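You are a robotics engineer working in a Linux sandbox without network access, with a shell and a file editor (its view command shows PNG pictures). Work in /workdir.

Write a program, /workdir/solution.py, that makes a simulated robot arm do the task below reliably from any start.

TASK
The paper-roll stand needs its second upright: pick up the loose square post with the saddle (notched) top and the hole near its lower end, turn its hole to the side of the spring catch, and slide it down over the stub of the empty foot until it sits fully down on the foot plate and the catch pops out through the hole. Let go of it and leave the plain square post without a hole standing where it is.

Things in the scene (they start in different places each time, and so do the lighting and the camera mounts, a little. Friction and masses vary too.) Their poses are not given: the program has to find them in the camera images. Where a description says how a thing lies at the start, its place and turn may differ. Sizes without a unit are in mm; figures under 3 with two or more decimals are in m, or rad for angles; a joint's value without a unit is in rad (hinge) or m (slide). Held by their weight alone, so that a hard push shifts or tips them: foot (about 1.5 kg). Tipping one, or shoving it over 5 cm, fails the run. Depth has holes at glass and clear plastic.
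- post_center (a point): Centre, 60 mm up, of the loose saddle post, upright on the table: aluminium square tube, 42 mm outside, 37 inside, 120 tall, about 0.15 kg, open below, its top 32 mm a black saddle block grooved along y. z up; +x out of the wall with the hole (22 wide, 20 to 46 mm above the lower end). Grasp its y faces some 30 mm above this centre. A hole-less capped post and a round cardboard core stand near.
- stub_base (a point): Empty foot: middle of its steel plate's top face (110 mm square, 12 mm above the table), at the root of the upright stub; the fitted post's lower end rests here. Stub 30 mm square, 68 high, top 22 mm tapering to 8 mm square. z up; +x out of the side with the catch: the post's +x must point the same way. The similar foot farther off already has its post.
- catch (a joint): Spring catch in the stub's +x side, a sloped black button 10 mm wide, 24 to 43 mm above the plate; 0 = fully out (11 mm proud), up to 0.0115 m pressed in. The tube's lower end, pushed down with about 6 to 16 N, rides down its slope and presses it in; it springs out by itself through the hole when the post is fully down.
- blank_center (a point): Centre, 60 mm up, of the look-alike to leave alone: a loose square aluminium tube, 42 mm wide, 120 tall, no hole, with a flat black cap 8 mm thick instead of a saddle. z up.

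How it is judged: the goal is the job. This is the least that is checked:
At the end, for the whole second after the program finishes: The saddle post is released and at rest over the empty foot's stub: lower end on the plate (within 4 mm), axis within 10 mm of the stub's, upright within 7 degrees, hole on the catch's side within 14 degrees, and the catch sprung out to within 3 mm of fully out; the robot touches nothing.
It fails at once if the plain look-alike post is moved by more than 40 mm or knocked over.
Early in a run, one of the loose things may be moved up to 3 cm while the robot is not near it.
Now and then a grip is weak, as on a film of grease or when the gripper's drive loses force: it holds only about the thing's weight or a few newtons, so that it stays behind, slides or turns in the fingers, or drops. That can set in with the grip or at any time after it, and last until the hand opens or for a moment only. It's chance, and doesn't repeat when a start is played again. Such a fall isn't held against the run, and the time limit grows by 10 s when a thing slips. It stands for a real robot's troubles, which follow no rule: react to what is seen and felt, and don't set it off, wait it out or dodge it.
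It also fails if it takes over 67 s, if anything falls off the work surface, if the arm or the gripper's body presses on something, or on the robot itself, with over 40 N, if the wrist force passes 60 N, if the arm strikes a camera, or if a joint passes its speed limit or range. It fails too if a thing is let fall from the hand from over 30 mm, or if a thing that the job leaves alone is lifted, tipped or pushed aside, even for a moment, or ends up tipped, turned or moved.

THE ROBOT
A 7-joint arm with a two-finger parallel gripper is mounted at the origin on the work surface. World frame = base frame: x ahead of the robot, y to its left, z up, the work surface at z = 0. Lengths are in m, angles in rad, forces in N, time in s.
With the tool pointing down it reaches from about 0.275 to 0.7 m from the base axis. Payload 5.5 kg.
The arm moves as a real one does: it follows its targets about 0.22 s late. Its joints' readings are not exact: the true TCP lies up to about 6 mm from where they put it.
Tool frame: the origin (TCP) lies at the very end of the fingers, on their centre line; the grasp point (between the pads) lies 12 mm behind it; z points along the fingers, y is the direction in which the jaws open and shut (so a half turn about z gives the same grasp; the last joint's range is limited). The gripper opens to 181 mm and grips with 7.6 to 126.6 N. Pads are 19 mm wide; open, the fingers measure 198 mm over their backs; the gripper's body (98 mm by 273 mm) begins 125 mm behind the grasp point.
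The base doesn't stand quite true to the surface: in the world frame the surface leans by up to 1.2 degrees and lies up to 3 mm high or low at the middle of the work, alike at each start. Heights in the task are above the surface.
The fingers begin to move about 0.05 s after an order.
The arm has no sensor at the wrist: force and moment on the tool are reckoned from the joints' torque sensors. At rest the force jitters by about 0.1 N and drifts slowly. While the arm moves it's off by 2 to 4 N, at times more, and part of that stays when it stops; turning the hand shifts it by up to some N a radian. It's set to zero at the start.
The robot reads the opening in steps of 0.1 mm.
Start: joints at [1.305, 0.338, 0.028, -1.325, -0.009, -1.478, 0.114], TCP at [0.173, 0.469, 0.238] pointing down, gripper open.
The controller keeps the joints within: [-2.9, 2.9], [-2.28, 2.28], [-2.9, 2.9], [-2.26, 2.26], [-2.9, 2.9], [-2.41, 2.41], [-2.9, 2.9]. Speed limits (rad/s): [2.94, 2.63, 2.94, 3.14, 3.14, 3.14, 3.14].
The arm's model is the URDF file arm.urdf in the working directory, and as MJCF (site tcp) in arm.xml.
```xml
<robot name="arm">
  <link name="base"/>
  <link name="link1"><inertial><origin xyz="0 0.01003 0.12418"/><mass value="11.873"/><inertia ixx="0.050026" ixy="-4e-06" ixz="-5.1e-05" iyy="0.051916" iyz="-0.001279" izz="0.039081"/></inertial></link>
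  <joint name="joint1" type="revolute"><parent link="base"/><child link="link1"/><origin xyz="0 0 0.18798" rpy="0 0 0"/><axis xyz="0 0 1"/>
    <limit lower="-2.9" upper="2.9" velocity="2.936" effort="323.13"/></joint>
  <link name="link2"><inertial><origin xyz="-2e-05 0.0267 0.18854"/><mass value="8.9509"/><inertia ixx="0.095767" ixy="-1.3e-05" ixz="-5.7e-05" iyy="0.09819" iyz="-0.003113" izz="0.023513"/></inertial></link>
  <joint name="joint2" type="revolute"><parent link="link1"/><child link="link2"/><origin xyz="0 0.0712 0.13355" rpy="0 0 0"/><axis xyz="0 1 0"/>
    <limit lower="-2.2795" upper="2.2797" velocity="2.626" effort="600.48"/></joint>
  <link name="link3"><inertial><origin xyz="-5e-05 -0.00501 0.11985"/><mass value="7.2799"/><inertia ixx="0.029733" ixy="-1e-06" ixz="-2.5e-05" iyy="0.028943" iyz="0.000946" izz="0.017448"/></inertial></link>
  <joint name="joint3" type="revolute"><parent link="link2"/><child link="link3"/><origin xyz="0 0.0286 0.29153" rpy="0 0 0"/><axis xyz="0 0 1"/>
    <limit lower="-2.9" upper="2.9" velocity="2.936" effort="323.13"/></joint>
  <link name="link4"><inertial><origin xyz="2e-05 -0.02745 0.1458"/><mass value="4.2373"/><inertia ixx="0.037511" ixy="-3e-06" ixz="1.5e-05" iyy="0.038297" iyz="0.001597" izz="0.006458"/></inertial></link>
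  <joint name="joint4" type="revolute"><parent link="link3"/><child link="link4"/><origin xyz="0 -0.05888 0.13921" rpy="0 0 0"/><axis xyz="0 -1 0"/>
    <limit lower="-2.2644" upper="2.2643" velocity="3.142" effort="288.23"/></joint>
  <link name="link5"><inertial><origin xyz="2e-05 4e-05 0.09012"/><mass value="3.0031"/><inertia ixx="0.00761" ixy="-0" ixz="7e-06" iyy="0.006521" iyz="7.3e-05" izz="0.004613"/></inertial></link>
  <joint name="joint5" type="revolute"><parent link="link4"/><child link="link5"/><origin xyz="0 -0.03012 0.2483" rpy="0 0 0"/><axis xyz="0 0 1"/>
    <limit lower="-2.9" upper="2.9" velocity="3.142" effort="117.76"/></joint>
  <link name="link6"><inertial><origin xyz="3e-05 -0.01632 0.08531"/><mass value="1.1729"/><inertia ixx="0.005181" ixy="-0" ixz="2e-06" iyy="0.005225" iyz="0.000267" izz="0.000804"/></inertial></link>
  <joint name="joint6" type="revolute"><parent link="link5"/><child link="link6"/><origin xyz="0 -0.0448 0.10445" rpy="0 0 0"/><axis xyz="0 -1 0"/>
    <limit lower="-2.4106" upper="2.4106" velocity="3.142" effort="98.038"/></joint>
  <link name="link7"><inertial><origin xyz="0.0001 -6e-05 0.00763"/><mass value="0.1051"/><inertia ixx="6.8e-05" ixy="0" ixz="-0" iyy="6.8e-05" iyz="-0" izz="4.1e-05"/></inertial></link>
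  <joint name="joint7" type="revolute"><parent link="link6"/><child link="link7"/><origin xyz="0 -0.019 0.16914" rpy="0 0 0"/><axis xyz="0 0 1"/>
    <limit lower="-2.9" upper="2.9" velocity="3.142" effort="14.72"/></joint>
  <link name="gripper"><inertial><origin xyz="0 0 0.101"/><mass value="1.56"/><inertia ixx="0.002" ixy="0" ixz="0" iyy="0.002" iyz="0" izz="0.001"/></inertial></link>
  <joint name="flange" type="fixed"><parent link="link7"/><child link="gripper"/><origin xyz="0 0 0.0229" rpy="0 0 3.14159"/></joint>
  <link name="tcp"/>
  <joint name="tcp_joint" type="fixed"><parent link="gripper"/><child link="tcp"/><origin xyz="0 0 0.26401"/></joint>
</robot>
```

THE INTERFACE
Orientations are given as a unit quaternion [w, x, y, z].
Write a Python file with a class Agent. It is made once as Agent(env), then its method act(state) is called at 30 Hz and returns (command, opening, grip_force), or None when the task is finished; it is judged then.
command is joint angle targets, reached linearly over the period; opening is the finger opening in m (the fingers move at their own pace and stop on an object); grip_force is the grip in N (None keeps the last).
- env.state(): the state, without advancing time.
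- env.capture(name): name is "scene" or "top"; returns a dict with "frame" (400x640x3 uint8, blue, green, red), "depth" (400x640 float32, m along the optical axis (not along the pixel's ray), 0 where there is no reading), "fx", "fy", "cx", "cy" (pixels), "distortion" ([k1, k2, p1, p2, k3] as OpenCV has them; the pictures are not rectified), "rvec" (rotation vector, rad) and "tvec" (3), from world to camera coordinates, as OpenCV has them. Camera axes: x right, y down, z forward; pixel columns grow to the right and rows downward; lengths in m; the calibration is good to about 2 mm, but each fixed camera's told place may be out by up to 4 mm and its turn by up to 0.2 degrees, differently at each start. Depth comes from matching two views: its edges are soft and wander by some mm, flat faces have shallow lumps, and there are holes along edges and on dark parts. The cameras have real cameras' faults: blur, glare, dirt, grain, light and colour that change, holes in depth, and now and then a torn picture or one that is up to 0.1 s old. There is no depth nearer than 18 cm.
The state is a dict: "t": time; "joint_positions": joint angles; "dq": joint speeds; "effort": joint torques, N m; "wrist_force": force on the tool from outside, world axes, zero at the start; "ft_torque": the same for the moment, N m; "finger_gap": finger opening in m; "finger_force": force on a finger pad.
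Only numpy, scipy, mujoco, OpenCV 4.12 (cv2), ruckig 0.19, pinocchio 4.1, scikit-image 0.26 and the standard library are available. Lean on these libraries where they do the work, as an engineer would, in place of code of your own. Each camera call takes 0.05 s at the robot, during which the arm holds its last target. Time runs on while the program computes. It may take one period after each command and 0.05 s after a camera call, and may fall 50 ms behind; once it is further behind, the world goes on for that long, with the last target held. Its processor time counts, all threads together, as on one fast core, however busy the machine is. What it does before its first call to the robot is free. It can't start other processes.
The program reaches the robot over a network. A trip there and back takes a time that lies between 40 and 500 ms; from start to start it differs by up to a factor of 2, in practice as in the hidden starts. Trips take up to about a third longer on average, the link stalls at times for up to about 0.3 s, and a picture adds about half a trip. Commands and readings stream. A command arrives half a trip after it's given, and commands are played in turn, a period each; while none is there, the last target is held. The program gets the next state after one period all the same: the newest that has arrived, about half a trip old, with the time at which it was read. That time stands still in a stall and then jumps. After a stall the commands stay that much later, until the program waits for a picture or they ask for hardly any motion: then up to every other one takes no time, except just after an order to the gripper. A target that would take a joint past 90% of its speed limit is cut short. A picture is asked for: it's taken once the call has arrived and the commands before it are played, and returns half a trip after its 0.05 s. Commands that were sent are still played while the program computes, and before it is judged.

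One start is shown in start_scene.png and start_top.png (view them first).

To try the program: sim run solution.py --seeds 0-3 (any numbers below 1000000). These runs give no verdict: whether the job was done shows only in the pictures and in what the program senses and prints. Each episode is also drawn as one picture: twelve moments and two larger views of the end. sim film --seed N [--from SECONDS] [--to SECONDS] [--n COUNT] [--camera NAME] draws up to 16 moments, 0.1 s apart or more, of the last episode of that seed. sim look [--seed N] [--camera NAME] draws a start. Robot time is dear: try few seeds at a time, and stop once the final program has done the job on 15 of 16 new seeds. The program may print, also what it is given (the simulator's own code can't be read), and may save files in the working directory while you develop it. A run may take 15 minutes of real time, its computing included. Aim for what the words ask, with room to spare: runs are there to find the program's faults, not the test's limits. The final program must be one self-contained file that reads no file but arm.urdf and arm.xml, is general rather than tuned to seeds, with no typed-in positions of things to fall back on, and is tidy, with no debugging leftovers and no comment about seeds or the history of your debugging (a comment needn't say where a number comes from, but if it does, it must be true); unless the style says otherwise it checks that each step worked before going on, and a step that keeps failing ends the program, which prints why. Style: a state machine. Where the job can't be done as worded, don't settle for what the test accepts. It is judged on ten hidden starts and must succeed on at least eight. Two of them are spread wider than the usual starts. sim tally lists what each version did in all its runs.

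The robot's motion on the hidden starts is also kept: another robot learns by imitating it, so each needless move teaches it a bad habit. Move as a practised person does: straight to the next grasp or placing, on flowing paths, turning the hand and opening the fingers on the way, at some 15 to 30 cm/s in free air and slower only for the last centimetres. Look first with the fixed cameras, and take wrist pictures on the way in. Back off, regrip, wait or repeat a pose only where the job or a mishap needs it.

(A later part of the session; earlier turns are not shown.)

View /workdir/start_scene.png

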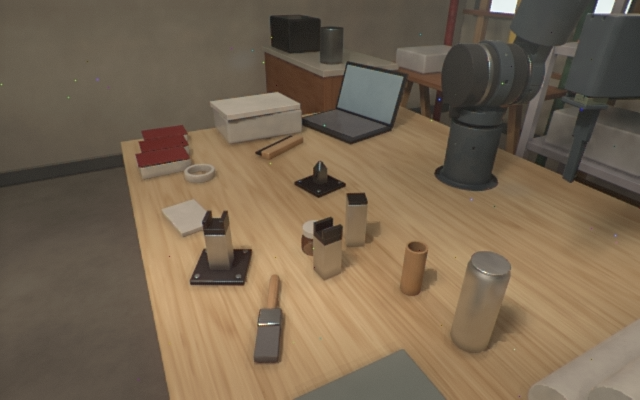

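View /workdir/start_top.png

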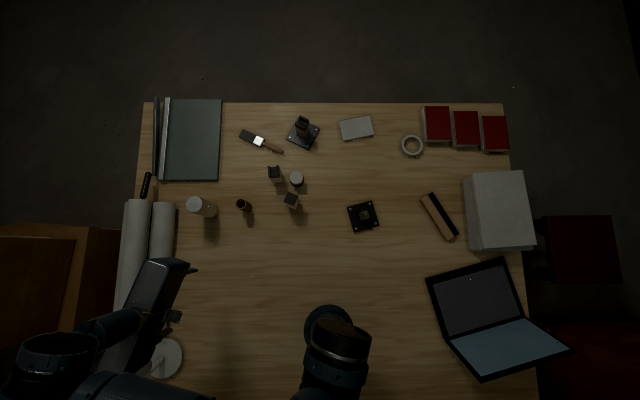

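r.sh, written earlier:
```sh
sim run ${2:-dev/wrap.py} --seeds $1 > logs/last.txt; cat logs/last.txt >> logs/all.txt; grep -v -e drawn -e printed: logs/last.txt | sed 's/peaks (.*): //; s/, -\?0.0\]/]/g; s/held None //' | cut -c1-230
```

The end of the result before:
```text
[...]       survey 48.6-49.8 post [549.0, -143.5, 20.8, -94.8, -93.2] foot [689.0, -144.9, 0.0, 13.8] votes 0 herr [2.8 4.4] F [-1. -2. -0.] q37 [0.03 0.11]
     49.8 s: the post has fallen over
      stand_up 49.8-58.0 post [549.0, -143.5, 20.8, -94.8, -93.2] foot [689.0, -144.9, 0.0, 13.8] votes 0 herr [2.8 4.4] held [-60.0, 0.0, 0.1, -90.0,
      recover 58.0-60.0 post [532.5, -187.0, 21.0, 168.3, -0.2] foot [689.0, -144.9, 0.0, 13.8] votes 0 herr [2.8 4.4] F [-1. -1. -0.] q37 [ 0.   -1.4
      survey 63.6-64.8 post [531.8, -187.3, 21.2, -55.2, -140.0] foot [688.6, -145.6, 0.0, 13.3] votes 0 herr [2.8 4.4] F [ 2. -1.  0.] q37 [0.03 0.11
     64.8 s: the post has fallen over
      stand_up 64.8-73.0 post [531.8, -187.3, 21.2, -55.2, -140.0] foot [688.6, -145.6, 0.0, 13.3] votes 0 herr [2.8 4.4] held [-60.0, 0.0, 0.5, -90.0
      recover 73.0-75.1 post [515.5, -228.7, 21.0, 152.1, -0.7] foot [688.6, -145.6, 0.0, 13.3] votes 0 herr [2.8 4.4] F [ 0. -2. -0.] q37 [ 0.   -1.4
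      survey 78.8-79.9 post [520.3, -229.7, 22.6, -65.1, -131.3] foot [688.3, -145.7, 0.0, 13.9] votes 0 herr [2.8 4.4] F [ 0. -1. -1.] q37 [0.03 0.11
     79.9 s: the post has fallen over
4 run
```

```bash
cd /workdir; cat > dev/t10.py <<'E'
import glob,time
from log import *
from wrap import F
class E:
    def __init__(s,d): s.d=d
    def state(s): return st
    def capture(s,n): return s.d[n=='top']
st=dict(t=0,joint_positions=np.array([1.305,.338,.028,-1.325,-.009,-1.478,.114]),finger_gap=.18,wrist_force=np.zeros(3))
def cases(pat):
  for f in sorted(glob.glob(pat)):
    L=read(f); sh=[e for e in L if e[0]=='shot']
    a=S.Agent(E([e[2] for e in sh[:2]])); a.act(st); a.act(st); a.pose=a.home.copy(); a.q=st['joint_positions'].copy()
    for i in range(3,len(sh)):
        if sh[i][1]=='top': yield f,sh[i][3]['t'],a,[S.View(a.cameras[e[1]],e[2]) for e in sh[i-1:i+1]]
if __name__=='__main__':
  for f,t,a,views in cases('logs/1591*.pkl'):
    a.post=S.find_fallen(views,a.clutter)
    if a.post is None: print(f,t,None); continue
    print(f,t,np.round(a.post.p*1e3),np.round(a.post.R[:,2],2)); ev=[]
    r0,t0=S.Arm.reach,S.Arm.try_out
    a.arm.reach=lambda p:(lambda r:(ev.append('r' if r is not None else 'R'),r)[1])(r0(a.arm,p))
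    a.arm.try_out=lambda p,q:(lambda r:(ev.append('t' if r is not None else 'T'),r)[1])(t0(a.arm,p,q))
    t=time.process_time()
    try: g=a.plan_stand_up(); print('  ',g[0],np.round(g[1],2),np.round(g[2],2))
    except S.Failure as x: print(x)
    print('  ',''.join(ev),round(time.process_time()-t,2))
E
OMP_NUM_THREADS=1 python dev/t10.py; python dev/log.py logs/159111_15827.pkl 25.5 28.6 5 ; python dev/log.py logs/159111_15824.pkl 35.5 38 6
```

View /workdir/pics/g.png

```text
logs/159111_15823.pkl 16.7 [377. 128.  20.] [-0.7   0.71  0.02]
   0.085 [0.33 0.17 0.02 2.35 0.8  0.  ] [ 0.4   0.13  0.1   1.89 -0.75  0.  ]
   rRRRRtrt 0.02
logs/159111_15824.pkl 19.3167 [ 380. -186.   21.] [-0.84 -0.54  0.  ]
   0.085 [ 0.33 -0.22  0.02 -2.57  0.8   0.  ] [ 0.38 -0.18  0.1  -2.01 -0.77  0.  ]
   RrRRRtrt 0.02
logs/159111_15825.pkl 19.375 [ 301. -168.   19.] [0.68 0.73 0.01]
   0.085 [ 0.34 -0.12  0.02  0.82  0.8   0.  ] [ 0.37 -0.19  0.09  1.09 -0.76  0.  ]
   rRRRRtrt 0.02
logs/159111_15825.pkl 35.2833 None
logs/159111_15825.pkl 36.0917 None
logs/159111_15825.pkl 36.9 None
logs/159111_15825.pkl 37.7 None
logs/159111_15827.pkl 21.4833 [565. -80.  21.] [-0.09  1.   -0.  ]
   0.085 [ 0.56 -0.02  0.02  1.66  0.    0.  ] [ 0.55 -0.09  0.04  1.41 -0.    0.  ]
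   rRRRRtrt 0.02
logs/159111_15827.pkl 34.8917 [564. -81.  21.] [-0.07  1.    0.  ]
   0.085 [ 0.56 -0.02  0.02  1.65  0.    0.  ] [ 0.55 -0.09  0.04  1.41  0.    0.  ]
   rRRRRtrt 0.02
logs/159111_15827.pkl 49.7667 [ 549. -143.   21.] [ 0.14  0.99 -0.  ]
   0.085 [ 0.56 -0.08  0.02  1.43  0.    0.  ] [ 0.54 -0.13  0.04  1.33 -0.    0.  ]
   rRRRRtrt 0.02
logs/159111_15827.pkl 64.8083 [ 532. -187.   21.] [ 0.26  0.97 -0.01]
   0.085 [ 0.55 -0.13  0.02  1.31  0.    0.  ] [ 0.53 -0.18  0.04  1.25 -0.01  0.  ]
   rRRRRtrt 0.02
logs/159111_15827.pkl 79.9417 [ 520. -230.   23.] [ 0.28  0.96 -0.03]
   0.085 [ 0.54 -0.17  0.02  1.28  0.6   0.  ] [ 0.52 -0.22  0.1   1.17 -1.    0.  ]
   rRRRRtrt 0.02
stand_up 25.56 [556.6 -25.   36.5] [557.5 -24.5  62.7] [-0.8 -1.   1. ] 85.0 0.0
stand_up 25.73 [556.6 -25.   27.8] [557.1 -24.7  58.4] [-0.5 -0.2  0.6] 85.0 0.0
stand_up 25.89 [556.6 -25.   22.5] [556.8 -24.8  51. ] [-0.6 -1.2 -0. ] 85.0 0.0
stand_up 26.06 [556.6 -25.   20.7] [556.6 -25.1  41.4] [-1.2 -2.4  1. ] 85.0 0.0
stand_up 26.22 [556.6 -25.   20.6] [556.4 -25.1  32.4] [-0.4 -2.1  1.2] 85.0 0.0
stand_up 26.39 [556.6 -25.   20.6] [556.4 -25.   25.1] [-0.9 -1.8  1. ] 85.0 0.0
stand_up 26.55 [556.6 -25.   20.6] [556.5 -25.   21.9] [-0.4 -0.9  0.4] 85.0 0.0
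stand_up 26.73 [556.6 -25.   20.6] [556.7 -25.   21. ] [ 0.6 -1.7  1.4] 84.8 0.0
stand_up 26.88 [556.6 -25.   20.6] [556.8 -24.9  20.9] [ 0.7 -1.8  1.8] 57.9 0.0
stand_up 27.06 [556.6 -25.   21.1] [556.8 -24.9  20.8] [ 0.7 -1.4  4.9] 41.9 18.0
stand_up 27.23 [556.6 -25.   29.1] [556.7 -24.9  20.8] [ 0.5 -1.6  0.6] 42.0 7.7
stand_up 27.38 [556.5 -26.1  45.6] [556.7 -24.9  20.8] [ 0.5 -1.6  0.7] 42.0 7.4
stand_up 27.56 [555.9 -37.3  58.2] [556.7 -24.9  20.8] [ 0.8 -1.6  1. ] 42.0 7.4
stand_up 27.73 [554.6 -59.5  60.4] [553.9 -25.1  20.9] [-0.6 -1.3 -0.3] 42.0 7.4
stand_up 27.89 [553.4 -80.4  59. ] [551.8 -25.8  32.7] [-0.5  0.1 -1.1] 42.0 7.4
stand_up 28.06 [552.9 -88.3  53. ] [556.4 -31.8  51.8] [-0.2  1.3  0.4] 9.6 0.0
stand_up 28.23 [552.9 -88.9  50.7] [555.7 -49.5  59.2] [-2.2 -0.4  1.6] 0.5 0.0
recover 28.38 [552.9 -88.9  50.7] [554.4 -70.8  60.3] [ 0.8 -0.8  0.6] 0.5 0.0
recover 28.56 [552.9 -88.9  54.5] [553.1 -85.9  59.1] [-1.  -2.9 -1.5] 0.5 0.0
grasp 35.69 [ 373.4 -184.5   78.6] [ 373.5 -183.8   79.3] [ 1.6 -3.1  1.6] 96.0 0.0
grasp 35.89 [ 373.4 -184.5   78.6] [ 373.9 -183.9   79. ] [ 2.2 -3.1  2. ] 63.5 0.0
carry 36.09 [ 373.4 -184.5   79.8] [ 373.8 -183.9   78.9] [ 2.1 -3.3  3.4] 42.5 17.7
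carry 36.29 [ 374.5 -184.8   95.9] [ 373.6 -184.2   78.6] [ 1.7 -2.5  3.8] 41.9 18.0
carry 36.49 [ 390.  -189.5  132.1] [ 373.5 -184.4   78.6] [ 2.2 -2.8  1.3] 41.9 18.0
carry 36.69 [ 429.  -201.4  168.3] [ 369.2 -183.5   89.2] [ 0.2 -2.8 -4.2] 41.9 18.0
carry 36.89 [ 479.9 -216.8  184.4] [ 385.1 -189.7  124.1] [-1.3 -3.4 -0.5] 41.9 18.0
carry 37.09 [ 531.3 -232.5  185.5] [ 421.4 -202.5  163.5] [-0.2 -2.8  0.9] 41.9 18.0
carry 37.29 [ 580.4 -247.4  185.5] [ 469.  -218.2  182.9] [ 0.3 -3.2 -0.2] 41.9 18.0
carry 37.49 [ 611.8 -256.9  185.4] [ 519.2 -233.9  187.4] [ 1.1 -2.3 -2.1] 41.9 18.0
carry 37.69 [ 620.5 -259.5  180.4] [ 568.4 -249.1  187.8] [ 2.8 -2.1 -0.6] 41.9 18.0
carry 37.89 [ 620.6 -259.6  174.3] [ 602.9 -259.8  185.1] [ 1.1 -0.7 -1.9] 41.9 18.0
```

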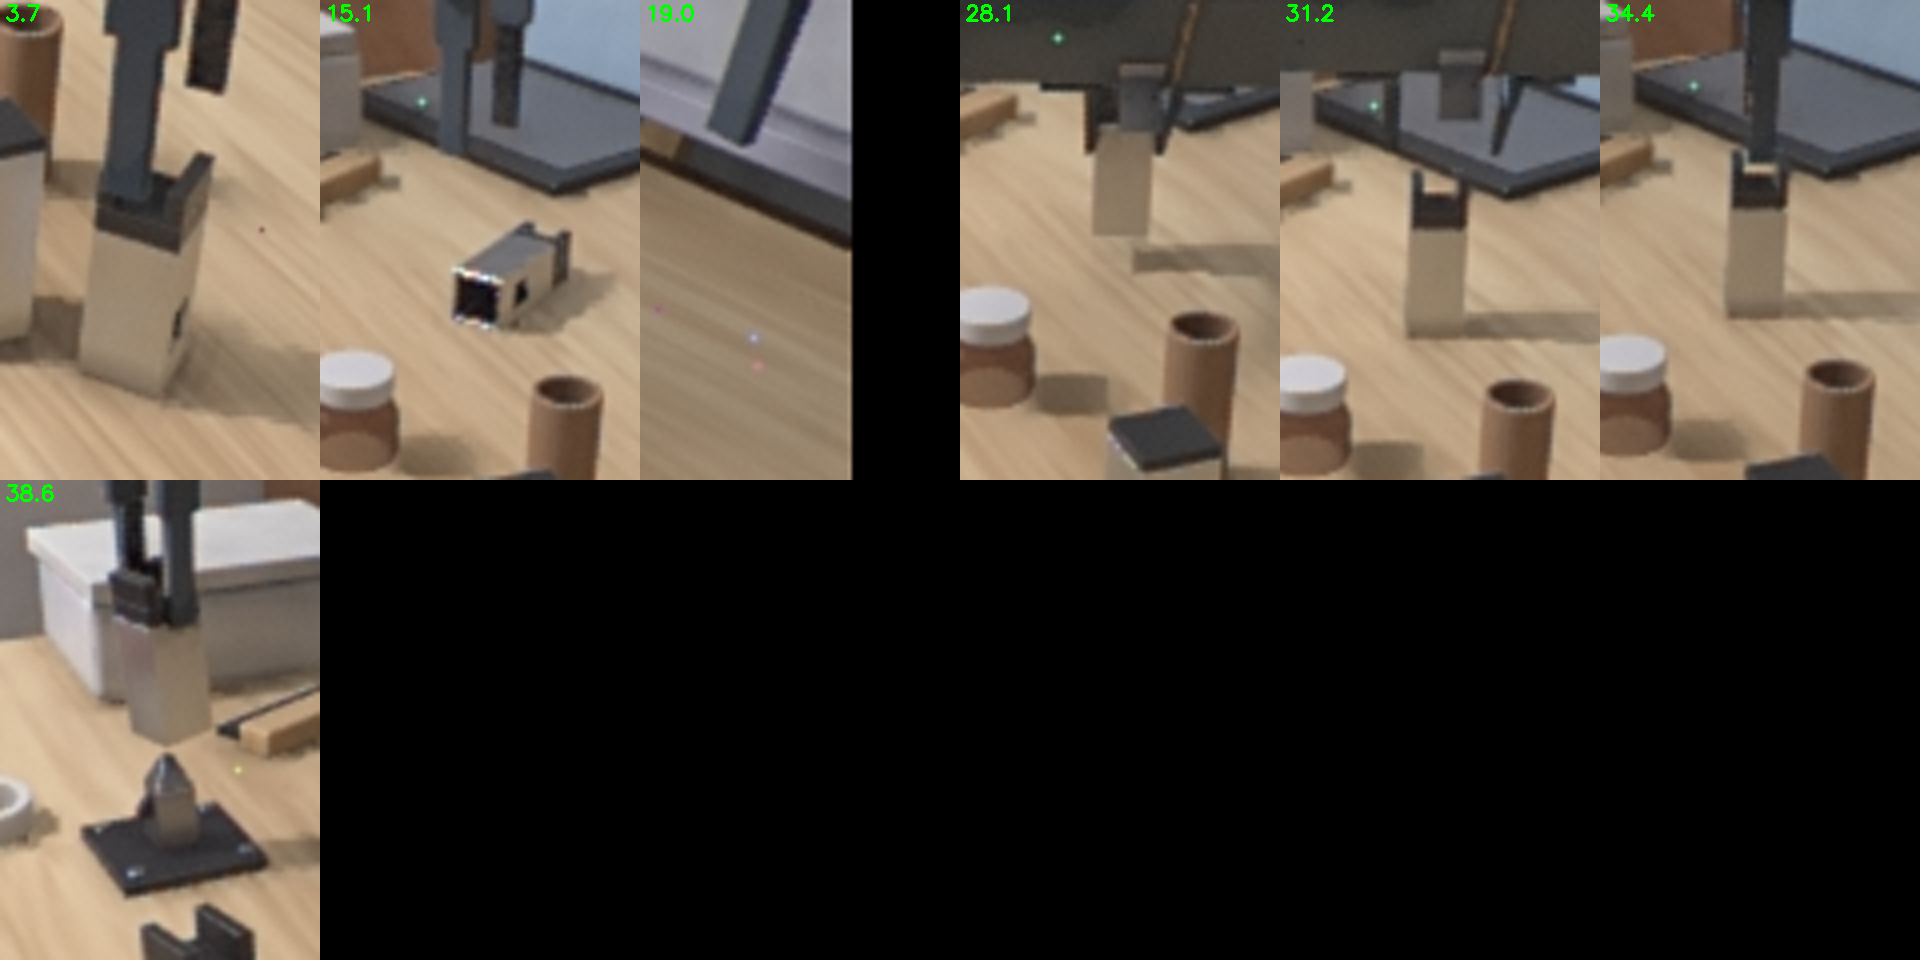

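```bash
cd /workdir; PYTHONPATH=dev python - <<'E'
from ed import Ed
with Ed() as e:
    e.cut("        for end, roll in product((0, np.pi)","# ------------------------------------------------------------------------------------ motion",'''        # The saddle is at the darker end.
        darker_ahead = 0.0
        for view, cloud in zip(views, near):
            along = (between(cloud, centre[Z], 1) - centre) @ rotation(heading)[:, X]
            ends = [between(cloud, centre[Z], 1)[np.abs(along - at) < 0.012] for at in (-0.045, 0.045)]
            if min(map(len, ends)) >= 10:
                behind, ahead = (np.median(view.sample(end)[0]) + 5 for end in ends)
                darker_ahead += np.log(behind / ahead)
        for roll in (0, np.pi / 2):
            R = rotation(heading + (darker_ahead < 0) * np.pi, np.pi / 2) @ rotation(roll)
            guess = Frame(centre - R[:, Z] * POST_HEIGHT / 2, R)
            fits.append(fit(saddle_distance, near, guess, turn_axes=(X, Y, Z)))
    post, cost, _ = min(fits, key=lambda entry: entry[1], default=(None, np.inf, None))
    return post if cost < GOOD_FIT else None


''')
    e.rep('''            along = (between(cloud, centre[Z], 1) - centre) @ rotation(heading)[:, X]
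            ends = [between(cloud, centre[Z], 1)[np.abs(along - at) < 0.012] for at in (-0.045, 0.045)]
''','''            upper = between(cloud, centre[Z] + 0.01, 1)
            along = (upper - centre) @ rotation(heading)[:, X]
            ends = [upper[np.abs(along - at) < 0.012] for at in (-0.045, 0.045)]
''')
    e.cut("    def free_spot(","    # The states of a run without",'''    def free_spots(self, skyline):
        """The bare spots that the scene camera sees and the arm reaches easily, nearest first."""
        spots = np.array([rotation(bearing)[:, X] * radius for radius, bearing
                          in product(np.arange(0.38, 0.6, 0.04), np.arange(-0.9, 0.9, 0.08))])
        free = (skyline.highest(spots, 0.05) == 0) & (skyline.highest(spots, 0.1) < 0.03)
        for share in np.arange(0.04, 0.4, 0.02):
            sight = spots + share * (self.cameras["scene"].frame.p - spots)
            free &= skyline.highest(sight, 0.03) < sight[:, Z] + 0.02
        return sorted(spots[free], key=lambda spot: horizontal_distance(spot, self.post.p))

    def plan_stand_up(self):
        """Choose (opening, pick pose, place pose) for the post that lies on its side.

        The hand leans towards the saddle to pick the post up, and the other way once it stands.
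        Where it has no room for that, it takes the post from above and lays it where it has.
        """
        skyline = Skyline(self.clutter - self.hand_error)
        spots = self.free_spots(skyline)
        axis = self.post.R[:, Z]
        heading, lean = np.arctan2(axis[Y], axis[X]), np.arccos(axis[Z])
        tips = self.post.outer((0, 0, POST_HEIGHT / 2)) - self.hand_error
        tilts = (0.8, 0.95, 0.6, 0.0)

        def clear(pose, gap):
            return skyline.floor(pose, hand_parts(gap, 0.012)) < pose[Z] - 0.006

        def places(pick, tilt, side):
            """Poses just above a spot; the arm has most freedom leaning across its reach."""
            for spot, turn in product(spots, (0, -0.4, 0.4, -np.pi, np.pi)):
                across = np.arctan2(spot[Y], spot[X]) + np.pi / 2
                yaw = pick[YAW] + wrap(across - pick[YAW], np.pi) + turn
                if tilt:
                    place = np.array([*spot[:2], POST_HEIGHT / 2, yaw, side * (tilt - lean), 0])
                    roomy = clear(place, RELEASE_OPENING)
                else:
                    place = np.array([*spot[:2], POST_HALF, yaw, side * (np.pi / 2 - lean), 0])
                    roomy = (clear(np.array([*place[:PITCH], side * tilts[0], 0]), 0.11)
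                             and skyline.highest(spot[None], 0.08)[0] == 0)
                if roomy:
                    yield self.arm.reach(place + vertical(SET_DOWN_GAP))

        for tilt, gap, side in product(tilts, (0.085, 0.066, 0.056), (1, -1)):
            wanted = np.array([*tips, heading + (side < 0) * np.pi, side * tilt, 0])
            for pick in self.nearest_turn(wanted, 2 * np.pi) if clear(wanted, gap) else ():
                q = self.arm.try_out(self.sweep(self.pose, pick, None), self.q)
                held = self.hand_at(pick).inverse() @ self.post
                for place in islice(places(pick, tilt, side), 12 if q is not None else 0):
                    if place is not None and self.arm.try_out(
                            self.sweep(pick, place, held), q) is not None:
                        return gap, pick, place
        raise Failure("the fallen post lies where the hand can't take it")

''')
    e.rep("import product","import islice, product")
    e.rep("PASS_GAP = 0.028 ","SET_DOWN_GAP = 0.035    # post above the surface for the look before it is stood up again\nPASS_GAP = 0.028 ")
    e.cut("            goal = place + vertical(pick[Z]","        yield from self.set_down(goal, 0.015)","            goal = place + vertical(-SET_DOWN_GAP - PRESS_DEPTH)\n")
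    e.rep("""        return post if cost < GOOD_FIT and on_head.sum() >= 10 else None""","""        head_seen = self.held is not None or on_head.sum() >= 10
        return post if cost < GOOD_FIT and head_seen else None""")
    e.cut("    def pose_holding(","    def over_stub",'''    def pose_holding(self, post, plumb_hand=False):
        """The hand pose, nearest in yaw to the present one, that puts the held post at a frame.

        With plumb_hand, a post that leans in the fingers is left leaning.
        """
        hand = post @ self.held.inverse()
        yaw = self.pose[YAW] + wrap(hand.yaw - self.pose[YAW])
        pitch = 0.0 if plumb_hand else hand.pitch
        position = post.p - rotation(yaw, pitch) @ self.held.p - self.hand_error
        return np.array([*position, yaw, pitch, self.pose[SWIVEL]])

''')
    e.cut("        goals = []\n","        if not goals:",'''        hovers = [self.over_stub(STUB_TOP + HOVER_GAP, yaw + turn)
                  for turn in np.arange(0, 2 * np.pi, period)]
        for plumb_hand in (False, True):
            goals = [goal for hover in hovers for goal
                     in self.nearest_turn(self.pose_holding(hover, plumb_hand), 2 * np.pi)]
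            if goals:
                break
''')
    e.rep('''        if not goals:
            raise Failure("the foot''','''        else:
            raise Failure("the foot''')
    e.cut("        goal = self.within_range(self.pose_holding(seat))","            self.report(\"the post caught",'''        free_height = max(self.post.p[Z] - STUB_TOP, 0.002)
        goal = self.within_range(self.pose_holding(seat))
        if goal is None:
            # The arm can't reach far enough to right a post that leans in the fingers. Its lower
            # end is put on the taper, and it swings upright between the pads on the way down.
            entry = self.over_stub(min(self.post.p[Z], TAPER_START + 0.006), self.foot.yaw)
            goal = self.within_range(self.pose_holding(entry, plumb_hand=True))
            if goal is None:
                return self.carry
            yield from self.follow(drop_in(self.pose, goal, PRESS, free_height))
            pads = Frame((0, 0, 0.015), np.eye(3))
            self.held = (pads @ Frame((0, 0, 0), rotation(0, goal[PITCH] + (
                seat @ self.held.inverse()).pitch)) @ pads.inverse() @ self.held)
            goal, free_height = self.pose_holding(seat, plumb_hand=True), 0.02
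        if not (yield from self.set_down(goal, free_height)):
''')
    e.rep('''            pads = Frame((0, 0, 0.015), np.eye(3))
            self.held = (pads @ Frame((0, 0, 0), rotation(0, goal[PITCH] + (
                seat @ self.held.inverse()).pitch)) @ pads.inverse() @ self.held)
''','''            swing = rotation(0, (seat @ self.held.inverse()).pitch)
            self.held = Frame(PAD_CENTRE - swing @ PAD_CENTRE, swing) @ self.held
''')
    e.rep("\n# How the job is done.","PAD_CENTRE = np.array([0, 0, 0.012])\n\n# How the job is done.")
E
OMP_NUM_THREADS=1 python dev/t10.py; bash dev/r.sh 42-45 dev/tip.py | cut -c1-130
```

```text
logs/159111_15823.pkl 16.7 [377. 128.  20.] [-0.7   0.71  0.02]
   0.085 [0.33 0.17 0.02 2.35 0.8  0.  ] [ 0.36  0.11  0.1   1.87 -0.75  0.  ]
   rRRRRtrt 0.02
logs/159111_15824.pkl 19.3167 [ 380. -186.   21.] [-0.84 -0.54  0.  ]
   0.085 [ 0.33 -0.22  0.02 -2.57  0.8   0.  ] [ 0.38 -0.17  0.1  -1.99 -0.77  0.  ]
   RrRRRtrt 0.02
logs/159111_15825.pkl 19.375 [374. -89.  20.] [-0.69 -0.72 -0.01]
   0.085 [ 0.33 -0.13  0.02 -2.34  0.8   0.  ] [ 0.37 -0.1   0.1  -1.83 -0.78  0.  ]
   RrRRRtrt 0.02
logs/159111_15825.pkl 35.2833 None
logs/159111_15825.pkl 36.0917 None
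logs/159111_15825.pkl 36.9 None
logs/159111_15825.pkl 37.7 None
logs/159111_15827.pkl 21.4833 [565. -80.  21.] [-0.09  1.   -0.  ]
   0.085 [ 0.56 -0.02  0.02  1.66  0.    0.  ] [ 0.53 -0.1   0.06 -1.75 -0.    0.  ]
   rRRRRtrt 0.02
logs/159111_15827.pkl 34.8917 [564. -81.  21.] [-0.07  1.    0.  ]
   0.085 [ 0.56 -0.02  0.02  1.65  0.    0.  ] [ 0.53 -0.1   0.06 -1.75  0.    0.  ]
   rRRRRtrt 0.02
logs/159111_15827.pkl 49.7667 [ 549. -143.   21.] [ 0.14  0.99 -0.  ]
   0.085 [ 0.56 -0.08  0.02  1.43  0.    0.  ] [ 0.52 -0.14  0.06 -1.83 -0.    0.  ]
   rRRRRtrt 0.02
logs/159111_15827.pkl 64.8083 [ 532. -187.   21.] [ 0.26  0.97 -0.01]
   0.085 [ 0.55 -0.13  0.02  1.31  0.    0.  ] [ 0.55 -0.19  0.06  1.63 -0.01  0.  ]
   rRRRRtrt 0.02
logs/159111_15827.pkl 79.9417 [ 520. -230.   23.] [ 0.28  0.96 -0.03]
   0.085 [ 0.54 -0.17  0.02  1.28  0.6   0.  ] [ 0.53 -0.24  0.1   1.15 -1.    0.  ]
   rRRRRtrt 0.02
seed 42: ran (47.42 s, 0.5 s of it while the program computed)
  {'wrist_N': 18.79, 'joint_speed': 0.58}
    /workdir/logs/160876_21514.pkl
      survey 0.0-0.6 post [514.6, 281.0, 0.6, 124.9] foot [626.5, -258.7, 0.0, 1.2] votes 0 herr [0. 0.] F [-0. -0.  0.] q37 [0.03
      align 3.1-3.7 post [514.6, 281.1, 0.8, 124.3] foot [626.5, -258.7, 0.0, 1.2] votes 0 herr [1.6 2.2] F [ 0. -2.  2.] q37 [0. 
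    tipped at [ 0.40310582 -0.1647388   0.        ] 214.31678547319962 13.45
      recover 13.4-15.0 post [514.6, 281.1, 0.8, 124.3] foot [626.5, -258.7, 0.0, 1.2] votes 0 herr [1.6 2.2] F [ 1. -1. -1.] q37 
      survey 18.6-19.3 post [386.8, -181.4, 20.8, -142.2, 87.4] foot [625.7, -257.6, 0.0, 2.6] votes 0 herr [1.6 2.2] F [ 1. -2. -
     19.3 s: the post has fallen over
      stand_up 19.3-29.4 post [381.1, -174.0, 35.0, -24.1] foot [625.7, -257.6, 0.0, 2.6] votes 0 herr [-2.2 -2.5] held [-41.9, -0
      recover 29.4-31.1 post [381.2, -174.5, -0.3, -25.9] foot [625.7, -257.6, 0.0, 2.6] votes 0 herr [-2.2 -2.5] F [-0. -3.  1.] 
      align 33.6-34.2 post [381.7, -174.3, -0.3, -25.0] foot [625.7, -257.6, 0.0, 2.6] votes 0 herr [1.6 3.2] F [ 2. -1.  0.] q37 
     38.7 s: turning the hole to the catch
      aim 38.1-38.7 post [630.9, -261.2, 98.5, -159.6] foot [625.7, -257.4, 0.0, 2.6] votes 1.0 herr [ 6.5 -0.2] held [-0.1, 0.1, 
      aim 41.6-42.2 post [624.7, -257.5, 95.8, 2.6] foot [625.7, -257.3, 0.0, 2.6] votes 1.0 herr [5.5 0. ] held [-0.1, 0.0, -76.8
      insert 42.2-44.2 post [625.7, -257.3, 9.5, 2.6] foot [625.7, -257.3, 0.0, 2.6] votes 1.0 herr [5.5 0. ] held [-0.1, 0.0, -76
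     46.0 s: the post is seated, its hole at the catch
      release 44.2-46.0 post [627.9, -255.4, 12.6, 5.2] foot [625.7, -257.3, 0.0, 2.6] votes 1.0 herr [5.5 0. ] F [ 1.  0. -3.] q3
seed 43: ran (43.11 s, 0.64 s of it while the program computed)
  {'wrist_N': 21.5, 'joint_speed': 0.63}
    /workdir/logs/160875_21515.pkl
      survey 0.0-0.6 post [584.4, 218.1, -0.2, -133.1] foot [520.7, -317.1, 0.0, -8.2] votes 1.0 herr [0. 0.] F [ 0. -0.  0.] q37 
      align 3.4-4.0 post [582.7, 199.0, -0.4, -131.7] foot [520.7, -317.1, 0.0, -8.2] votes 2.0 herr [-0.5  5.3] F [-1.  0. -1.] q
    tipped at [ 0.39009886 -0.06872575  0.        ] 228.2920952410717 13.8
      recover 13.8-15.4 post [582.7, 199.0, -0.4, -131.7] foot [520.7, -317.1, 0.0, -8.2] votes 0 herr [-0.5  5.3] F [-2.  0.  1.]
      survey 18.6-19.3 post [376.5, -88.9, 20.1, -131.1, 89.7] foot [519.2, -316.7, 0.0, -8.0] votes 0 herr [-0.5  5.3] F [-1. -1.
     19.3 s: the post has fallen over
      stand_up 19.3-29.2 post [365.8, -95.4, 35.3, -105.0] foot [519.2, -316.7, 0.0, -8.0] votes 1.0 herr [-1.1  2.6] held [-41.5,
      recover 29.2-30.9 post [366.8, -97.3, -1.8, -100.0] foot [519.2, -316.7, 0.0, -8.0] votes 1.0 herr [-1.1  2.6] F [-3. -3. -0
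      align 32.9-33.5 post [366.5, -96.7, -3.4, -102.8] foot [519.2, -316.7, 0.0, -8.0] votes 2.0 herr [1.7 1.7] F [-3. -2. -0.] q
      aim 37.3-37.9 post [523.9, -315.9, 98.9, -8.0] foot [519.4, -316.7, 0.0, -8.0] votes 2.0 herr [5.1 2.8] held [-0.2, 0.0, -76
      insert 37.9-39.9 post [519.4, -316.7, 9.5, -8.0] foot [519.4, -316.7, 0.0, -8.0] votes 2.0 herr [5.1 2.8] held [-0.2, 0.0, -
     41.7 s: the post is seated, its hole at the catch
      release 39.9-41.7 post [519.6, -317.0, 12.9, -8.4] foot [519.4, -316.7, 0.0, -8.0] votes 2.0 herr [5.1 2.8] F [-1. -2. -2.] 
seed 44: ran (78.52 s, 1.01 s of it while the program computed)
  {'wrist_N': 22.5, 'joint_speed': 0.57}
    /workdir/logs/160876_21517.pkl
      survey 0.0-1.0 post [687.6, 193.4, 0.1, -173.9] foot [688.8, -145.6, 0.0, 14.2] votes 1.0 herr [0. 0.] F [-0.  0.  0.] q37 [
      align 4.2-5.0 post [666.5, 183.0, 0.5, -176.2] foot [688.8, -145.6, 0.0, 14.2] votes 2.0 herr [3.1 4.9] F [ 0. -0.  1.] q37 
    tipped at [ 0.56596369 -0.10373399  0.        ] 93.79347987050222 15.0167
      recover 15.0-16.8 post [666.5, 183.0, 0.5, -176.2] foot [688.8, -145.6, 0.0, 14.2] votes 0 herr [3.1 4.9] F [ 2. -3. -1.] q3
      survey 20.3-21.5 post [565.9, -81.5, 20.5, -91.5, -84.7] foot [689.0, -145.9, 0.0, 15.6] votes 0 herr [3.1 4.9] F [ 1. -4.  
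     21.5 s: the post has fallen over
      stand_up 21.5-31.4 post [565.9, -81.5, 20.5, -91.5, -84.7] foot [689.0, -145.9, 0.0, 15.6] votes 0 herr [3.1 4.9] held [-60.
      recover 31.4-33.5 post [545.1, -32.7, 18.5, -11.2, 1.3] foot [689.0, -145.9, 0.0, 15.6] votes 0 herr [3.1 4.9] F [ 1. -4.  1
      survey 37.0-38.1 post [546.7, -38.6, 21.5, 124.5, -134.9] foot [688.2, -145.3, 0.0, 14.2] votes 0 herr [3.1 4.9] F [ 2. -4. 
     38.1 s: the post has fallen over
     44.9 s: the post slipped out of the fingers
      stand_up 38.1-44.9 post [546.7, -38.6, 21.5, 124.5, -134.9] foot [688.2, -145.3, 0.0, 14.2] votes 0 herr [3.1 4.9] held [-42
      recover 44.9-46.7 post [500.0, -44.2, 68.9, 43.4] foot [688.2, -145.3, 0.0, 14.2] votes 0 herr [3.1 4.9] F [ 0. -5. -1.] q37
      survey 50.2-51.3 post [546.0, -45.1, 21.1, 98.9, -106.7] foot [688.5, -145.2, 0.0, 14.9] votes 0 herr [3.1 4.9] F [ 1. -2.  
     51.3 s: the post has fallen over
      stand_up 51.3-62.4 post [542.6, -50.9, 27.5, 174.3] foot [688.5, -145.2, 0.0, 14.9] votes 0 herr [5.3 3. ] held [-48.2, 0.1,
      recover 62.4-64.3 post [543.8, -51.4, -0.5, 174.9] foot [688.5, -145.2, 0.0, 14.9] votes 1.0 herr [5.3 3. ] F [ 0. -2.  0.] 
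      align 66.8-67.6 post [543.9, -51.2, 0.9, 175.7] foot [688.5, -145.2, 0.0, 14.9] votes 2.0 herr [3.  4.5] F [ 4. -1.  0.] q37
      aim 72.0-72.9 post [689.5, -144.7, 96.5, 14.9] foot [688.3, -144.9, 0.0, 14.9] votes 3.0 herr [4.1 4.9] held [-0.1, 0.0, -76
      insert 72.9-75.0 post [688.3, -144.9, 9.5, 14.9] foot [688.3, -144.9, 0.0, 14.9] votes 3.0 herr [4.1 4.9] held [-0.1, 0.0, -
     77.0 s: the post is seated, its hole at the catch
      release 75.0-77.0 post [690.6, -145.1, 12.4, 16.3] foot [688.3, -144.9, 0.0, 14.9] votes 3.0 herr [4.1 4.9] F [-2. -2. -0.] 
seed 45: ran (54.2 s, 0.72 s of it while the program computed)
  {'wrist_N': 21.5, 'joint_speed': 0.48}
    /workdir/logs/160876_21516.pkl
      survey 0.0-0.7 post [376.1, 246.9, -0.8, -19.2] foot [641.4, -272.8, 0.0, 15.9] votes 0 herr [0. 0.] F [-0.  0. -0.] q37 [0.
      align 2.9-3.5 post [376.1, 247.4, -0.3, -19.5] foot [641.4, -272.8, 0.0, 15.9] votes 0 herr [-2.3  5.2] F [-2. -3. -1.] q37 
    tipped at [ 0.51820303 -0.03475931  0.        ] 250.4836635785114 11.325
      recover 11.3-12.9 post [376.1, 247.4, -0.3, -19.5] foot [641.4, -272.8, 0.0, 15.9] votes 0 herr [-2.3  5.2] F [-1. -2. -0.] 
      survey 15.4-16.2 post [394.1, 238.4, 20.3, -19.3, 89.5] foot [641.4, -272.8, 0.0, 15.9] votes 0 herr [-2.3  5.2] F [-0. -1. 
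     16.2 s: the post has fallen over
      stand_up 16.2-24.1 post [394.1, 238.4, 20.3, -19.3, 89.5] foot [641.4, -272.8, 0.0, 15.9] votes 0 herr [-2.3  5.2] held [-60
      recover 24.1-26.0 post [426.1, 235.8, 18.5, -91.1, 90.0] foot [641.4, -272.8, 0.0, 15.9] votes 0 herr [-2.3  5.2] F [-3. -1.
      survey 28.7-29.5 post [426.7, 233.6, 21.0, -90.2, 89.6] foot [641.4, -272.8, 0.0, 15.9] votes 0 herr [-2.3  5.2] F [-1.  0. 
     29.5 s: the post has fallen over
      stand_up 29.5-38.8 post [391.8, 155.2, 33.4, -45.4] foot [641.4, -272.8, 0.0, 15.9] votes 0 herr [ 1.5 -0.6] held [-42.7, -0
      recover 38.8-40.6 post [392.6, 153.5, -0.6, -45.5] foot [641.4, -272.8, 0.0, 15.9] votes 0 herr [ 1.5 -0.6] F [-3. -2. -0.] 
      align 42.5-43.2 post [392.9, 153.7, -0.8, -44.0] foot [641.4, -272.8, 0.0, 15.9] votes 0 herr [0.2 5.5] F [-2. -2.  0.] q37 
      aim 47.9-48.5 post [645.6, -271.1, 97.2, 21.4] foot [634.6, -300.8, 0.0, 15.1] votes 1.0 herr [4.1 6.5] held [-0.0, -0.1, -7
      insert 48.5-50.9 post [634.6, -300.8, 9.5, 15.1] foot [634.6, -300.8, 0.0, 15.1] votes 1.0 herr [4.1 6.5] held [-0.0, -0.1, 
     52.8 s: the post is seated, its hole at the catch
      release 50.9-52.8 post [637.5, -300.2, 11.3, 17.5] foot [634.6, -300.8, 0.0, 15.1] votes 1.0 herr [4.1 6.5] F [-0. -2.  0.] 
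4 run
```

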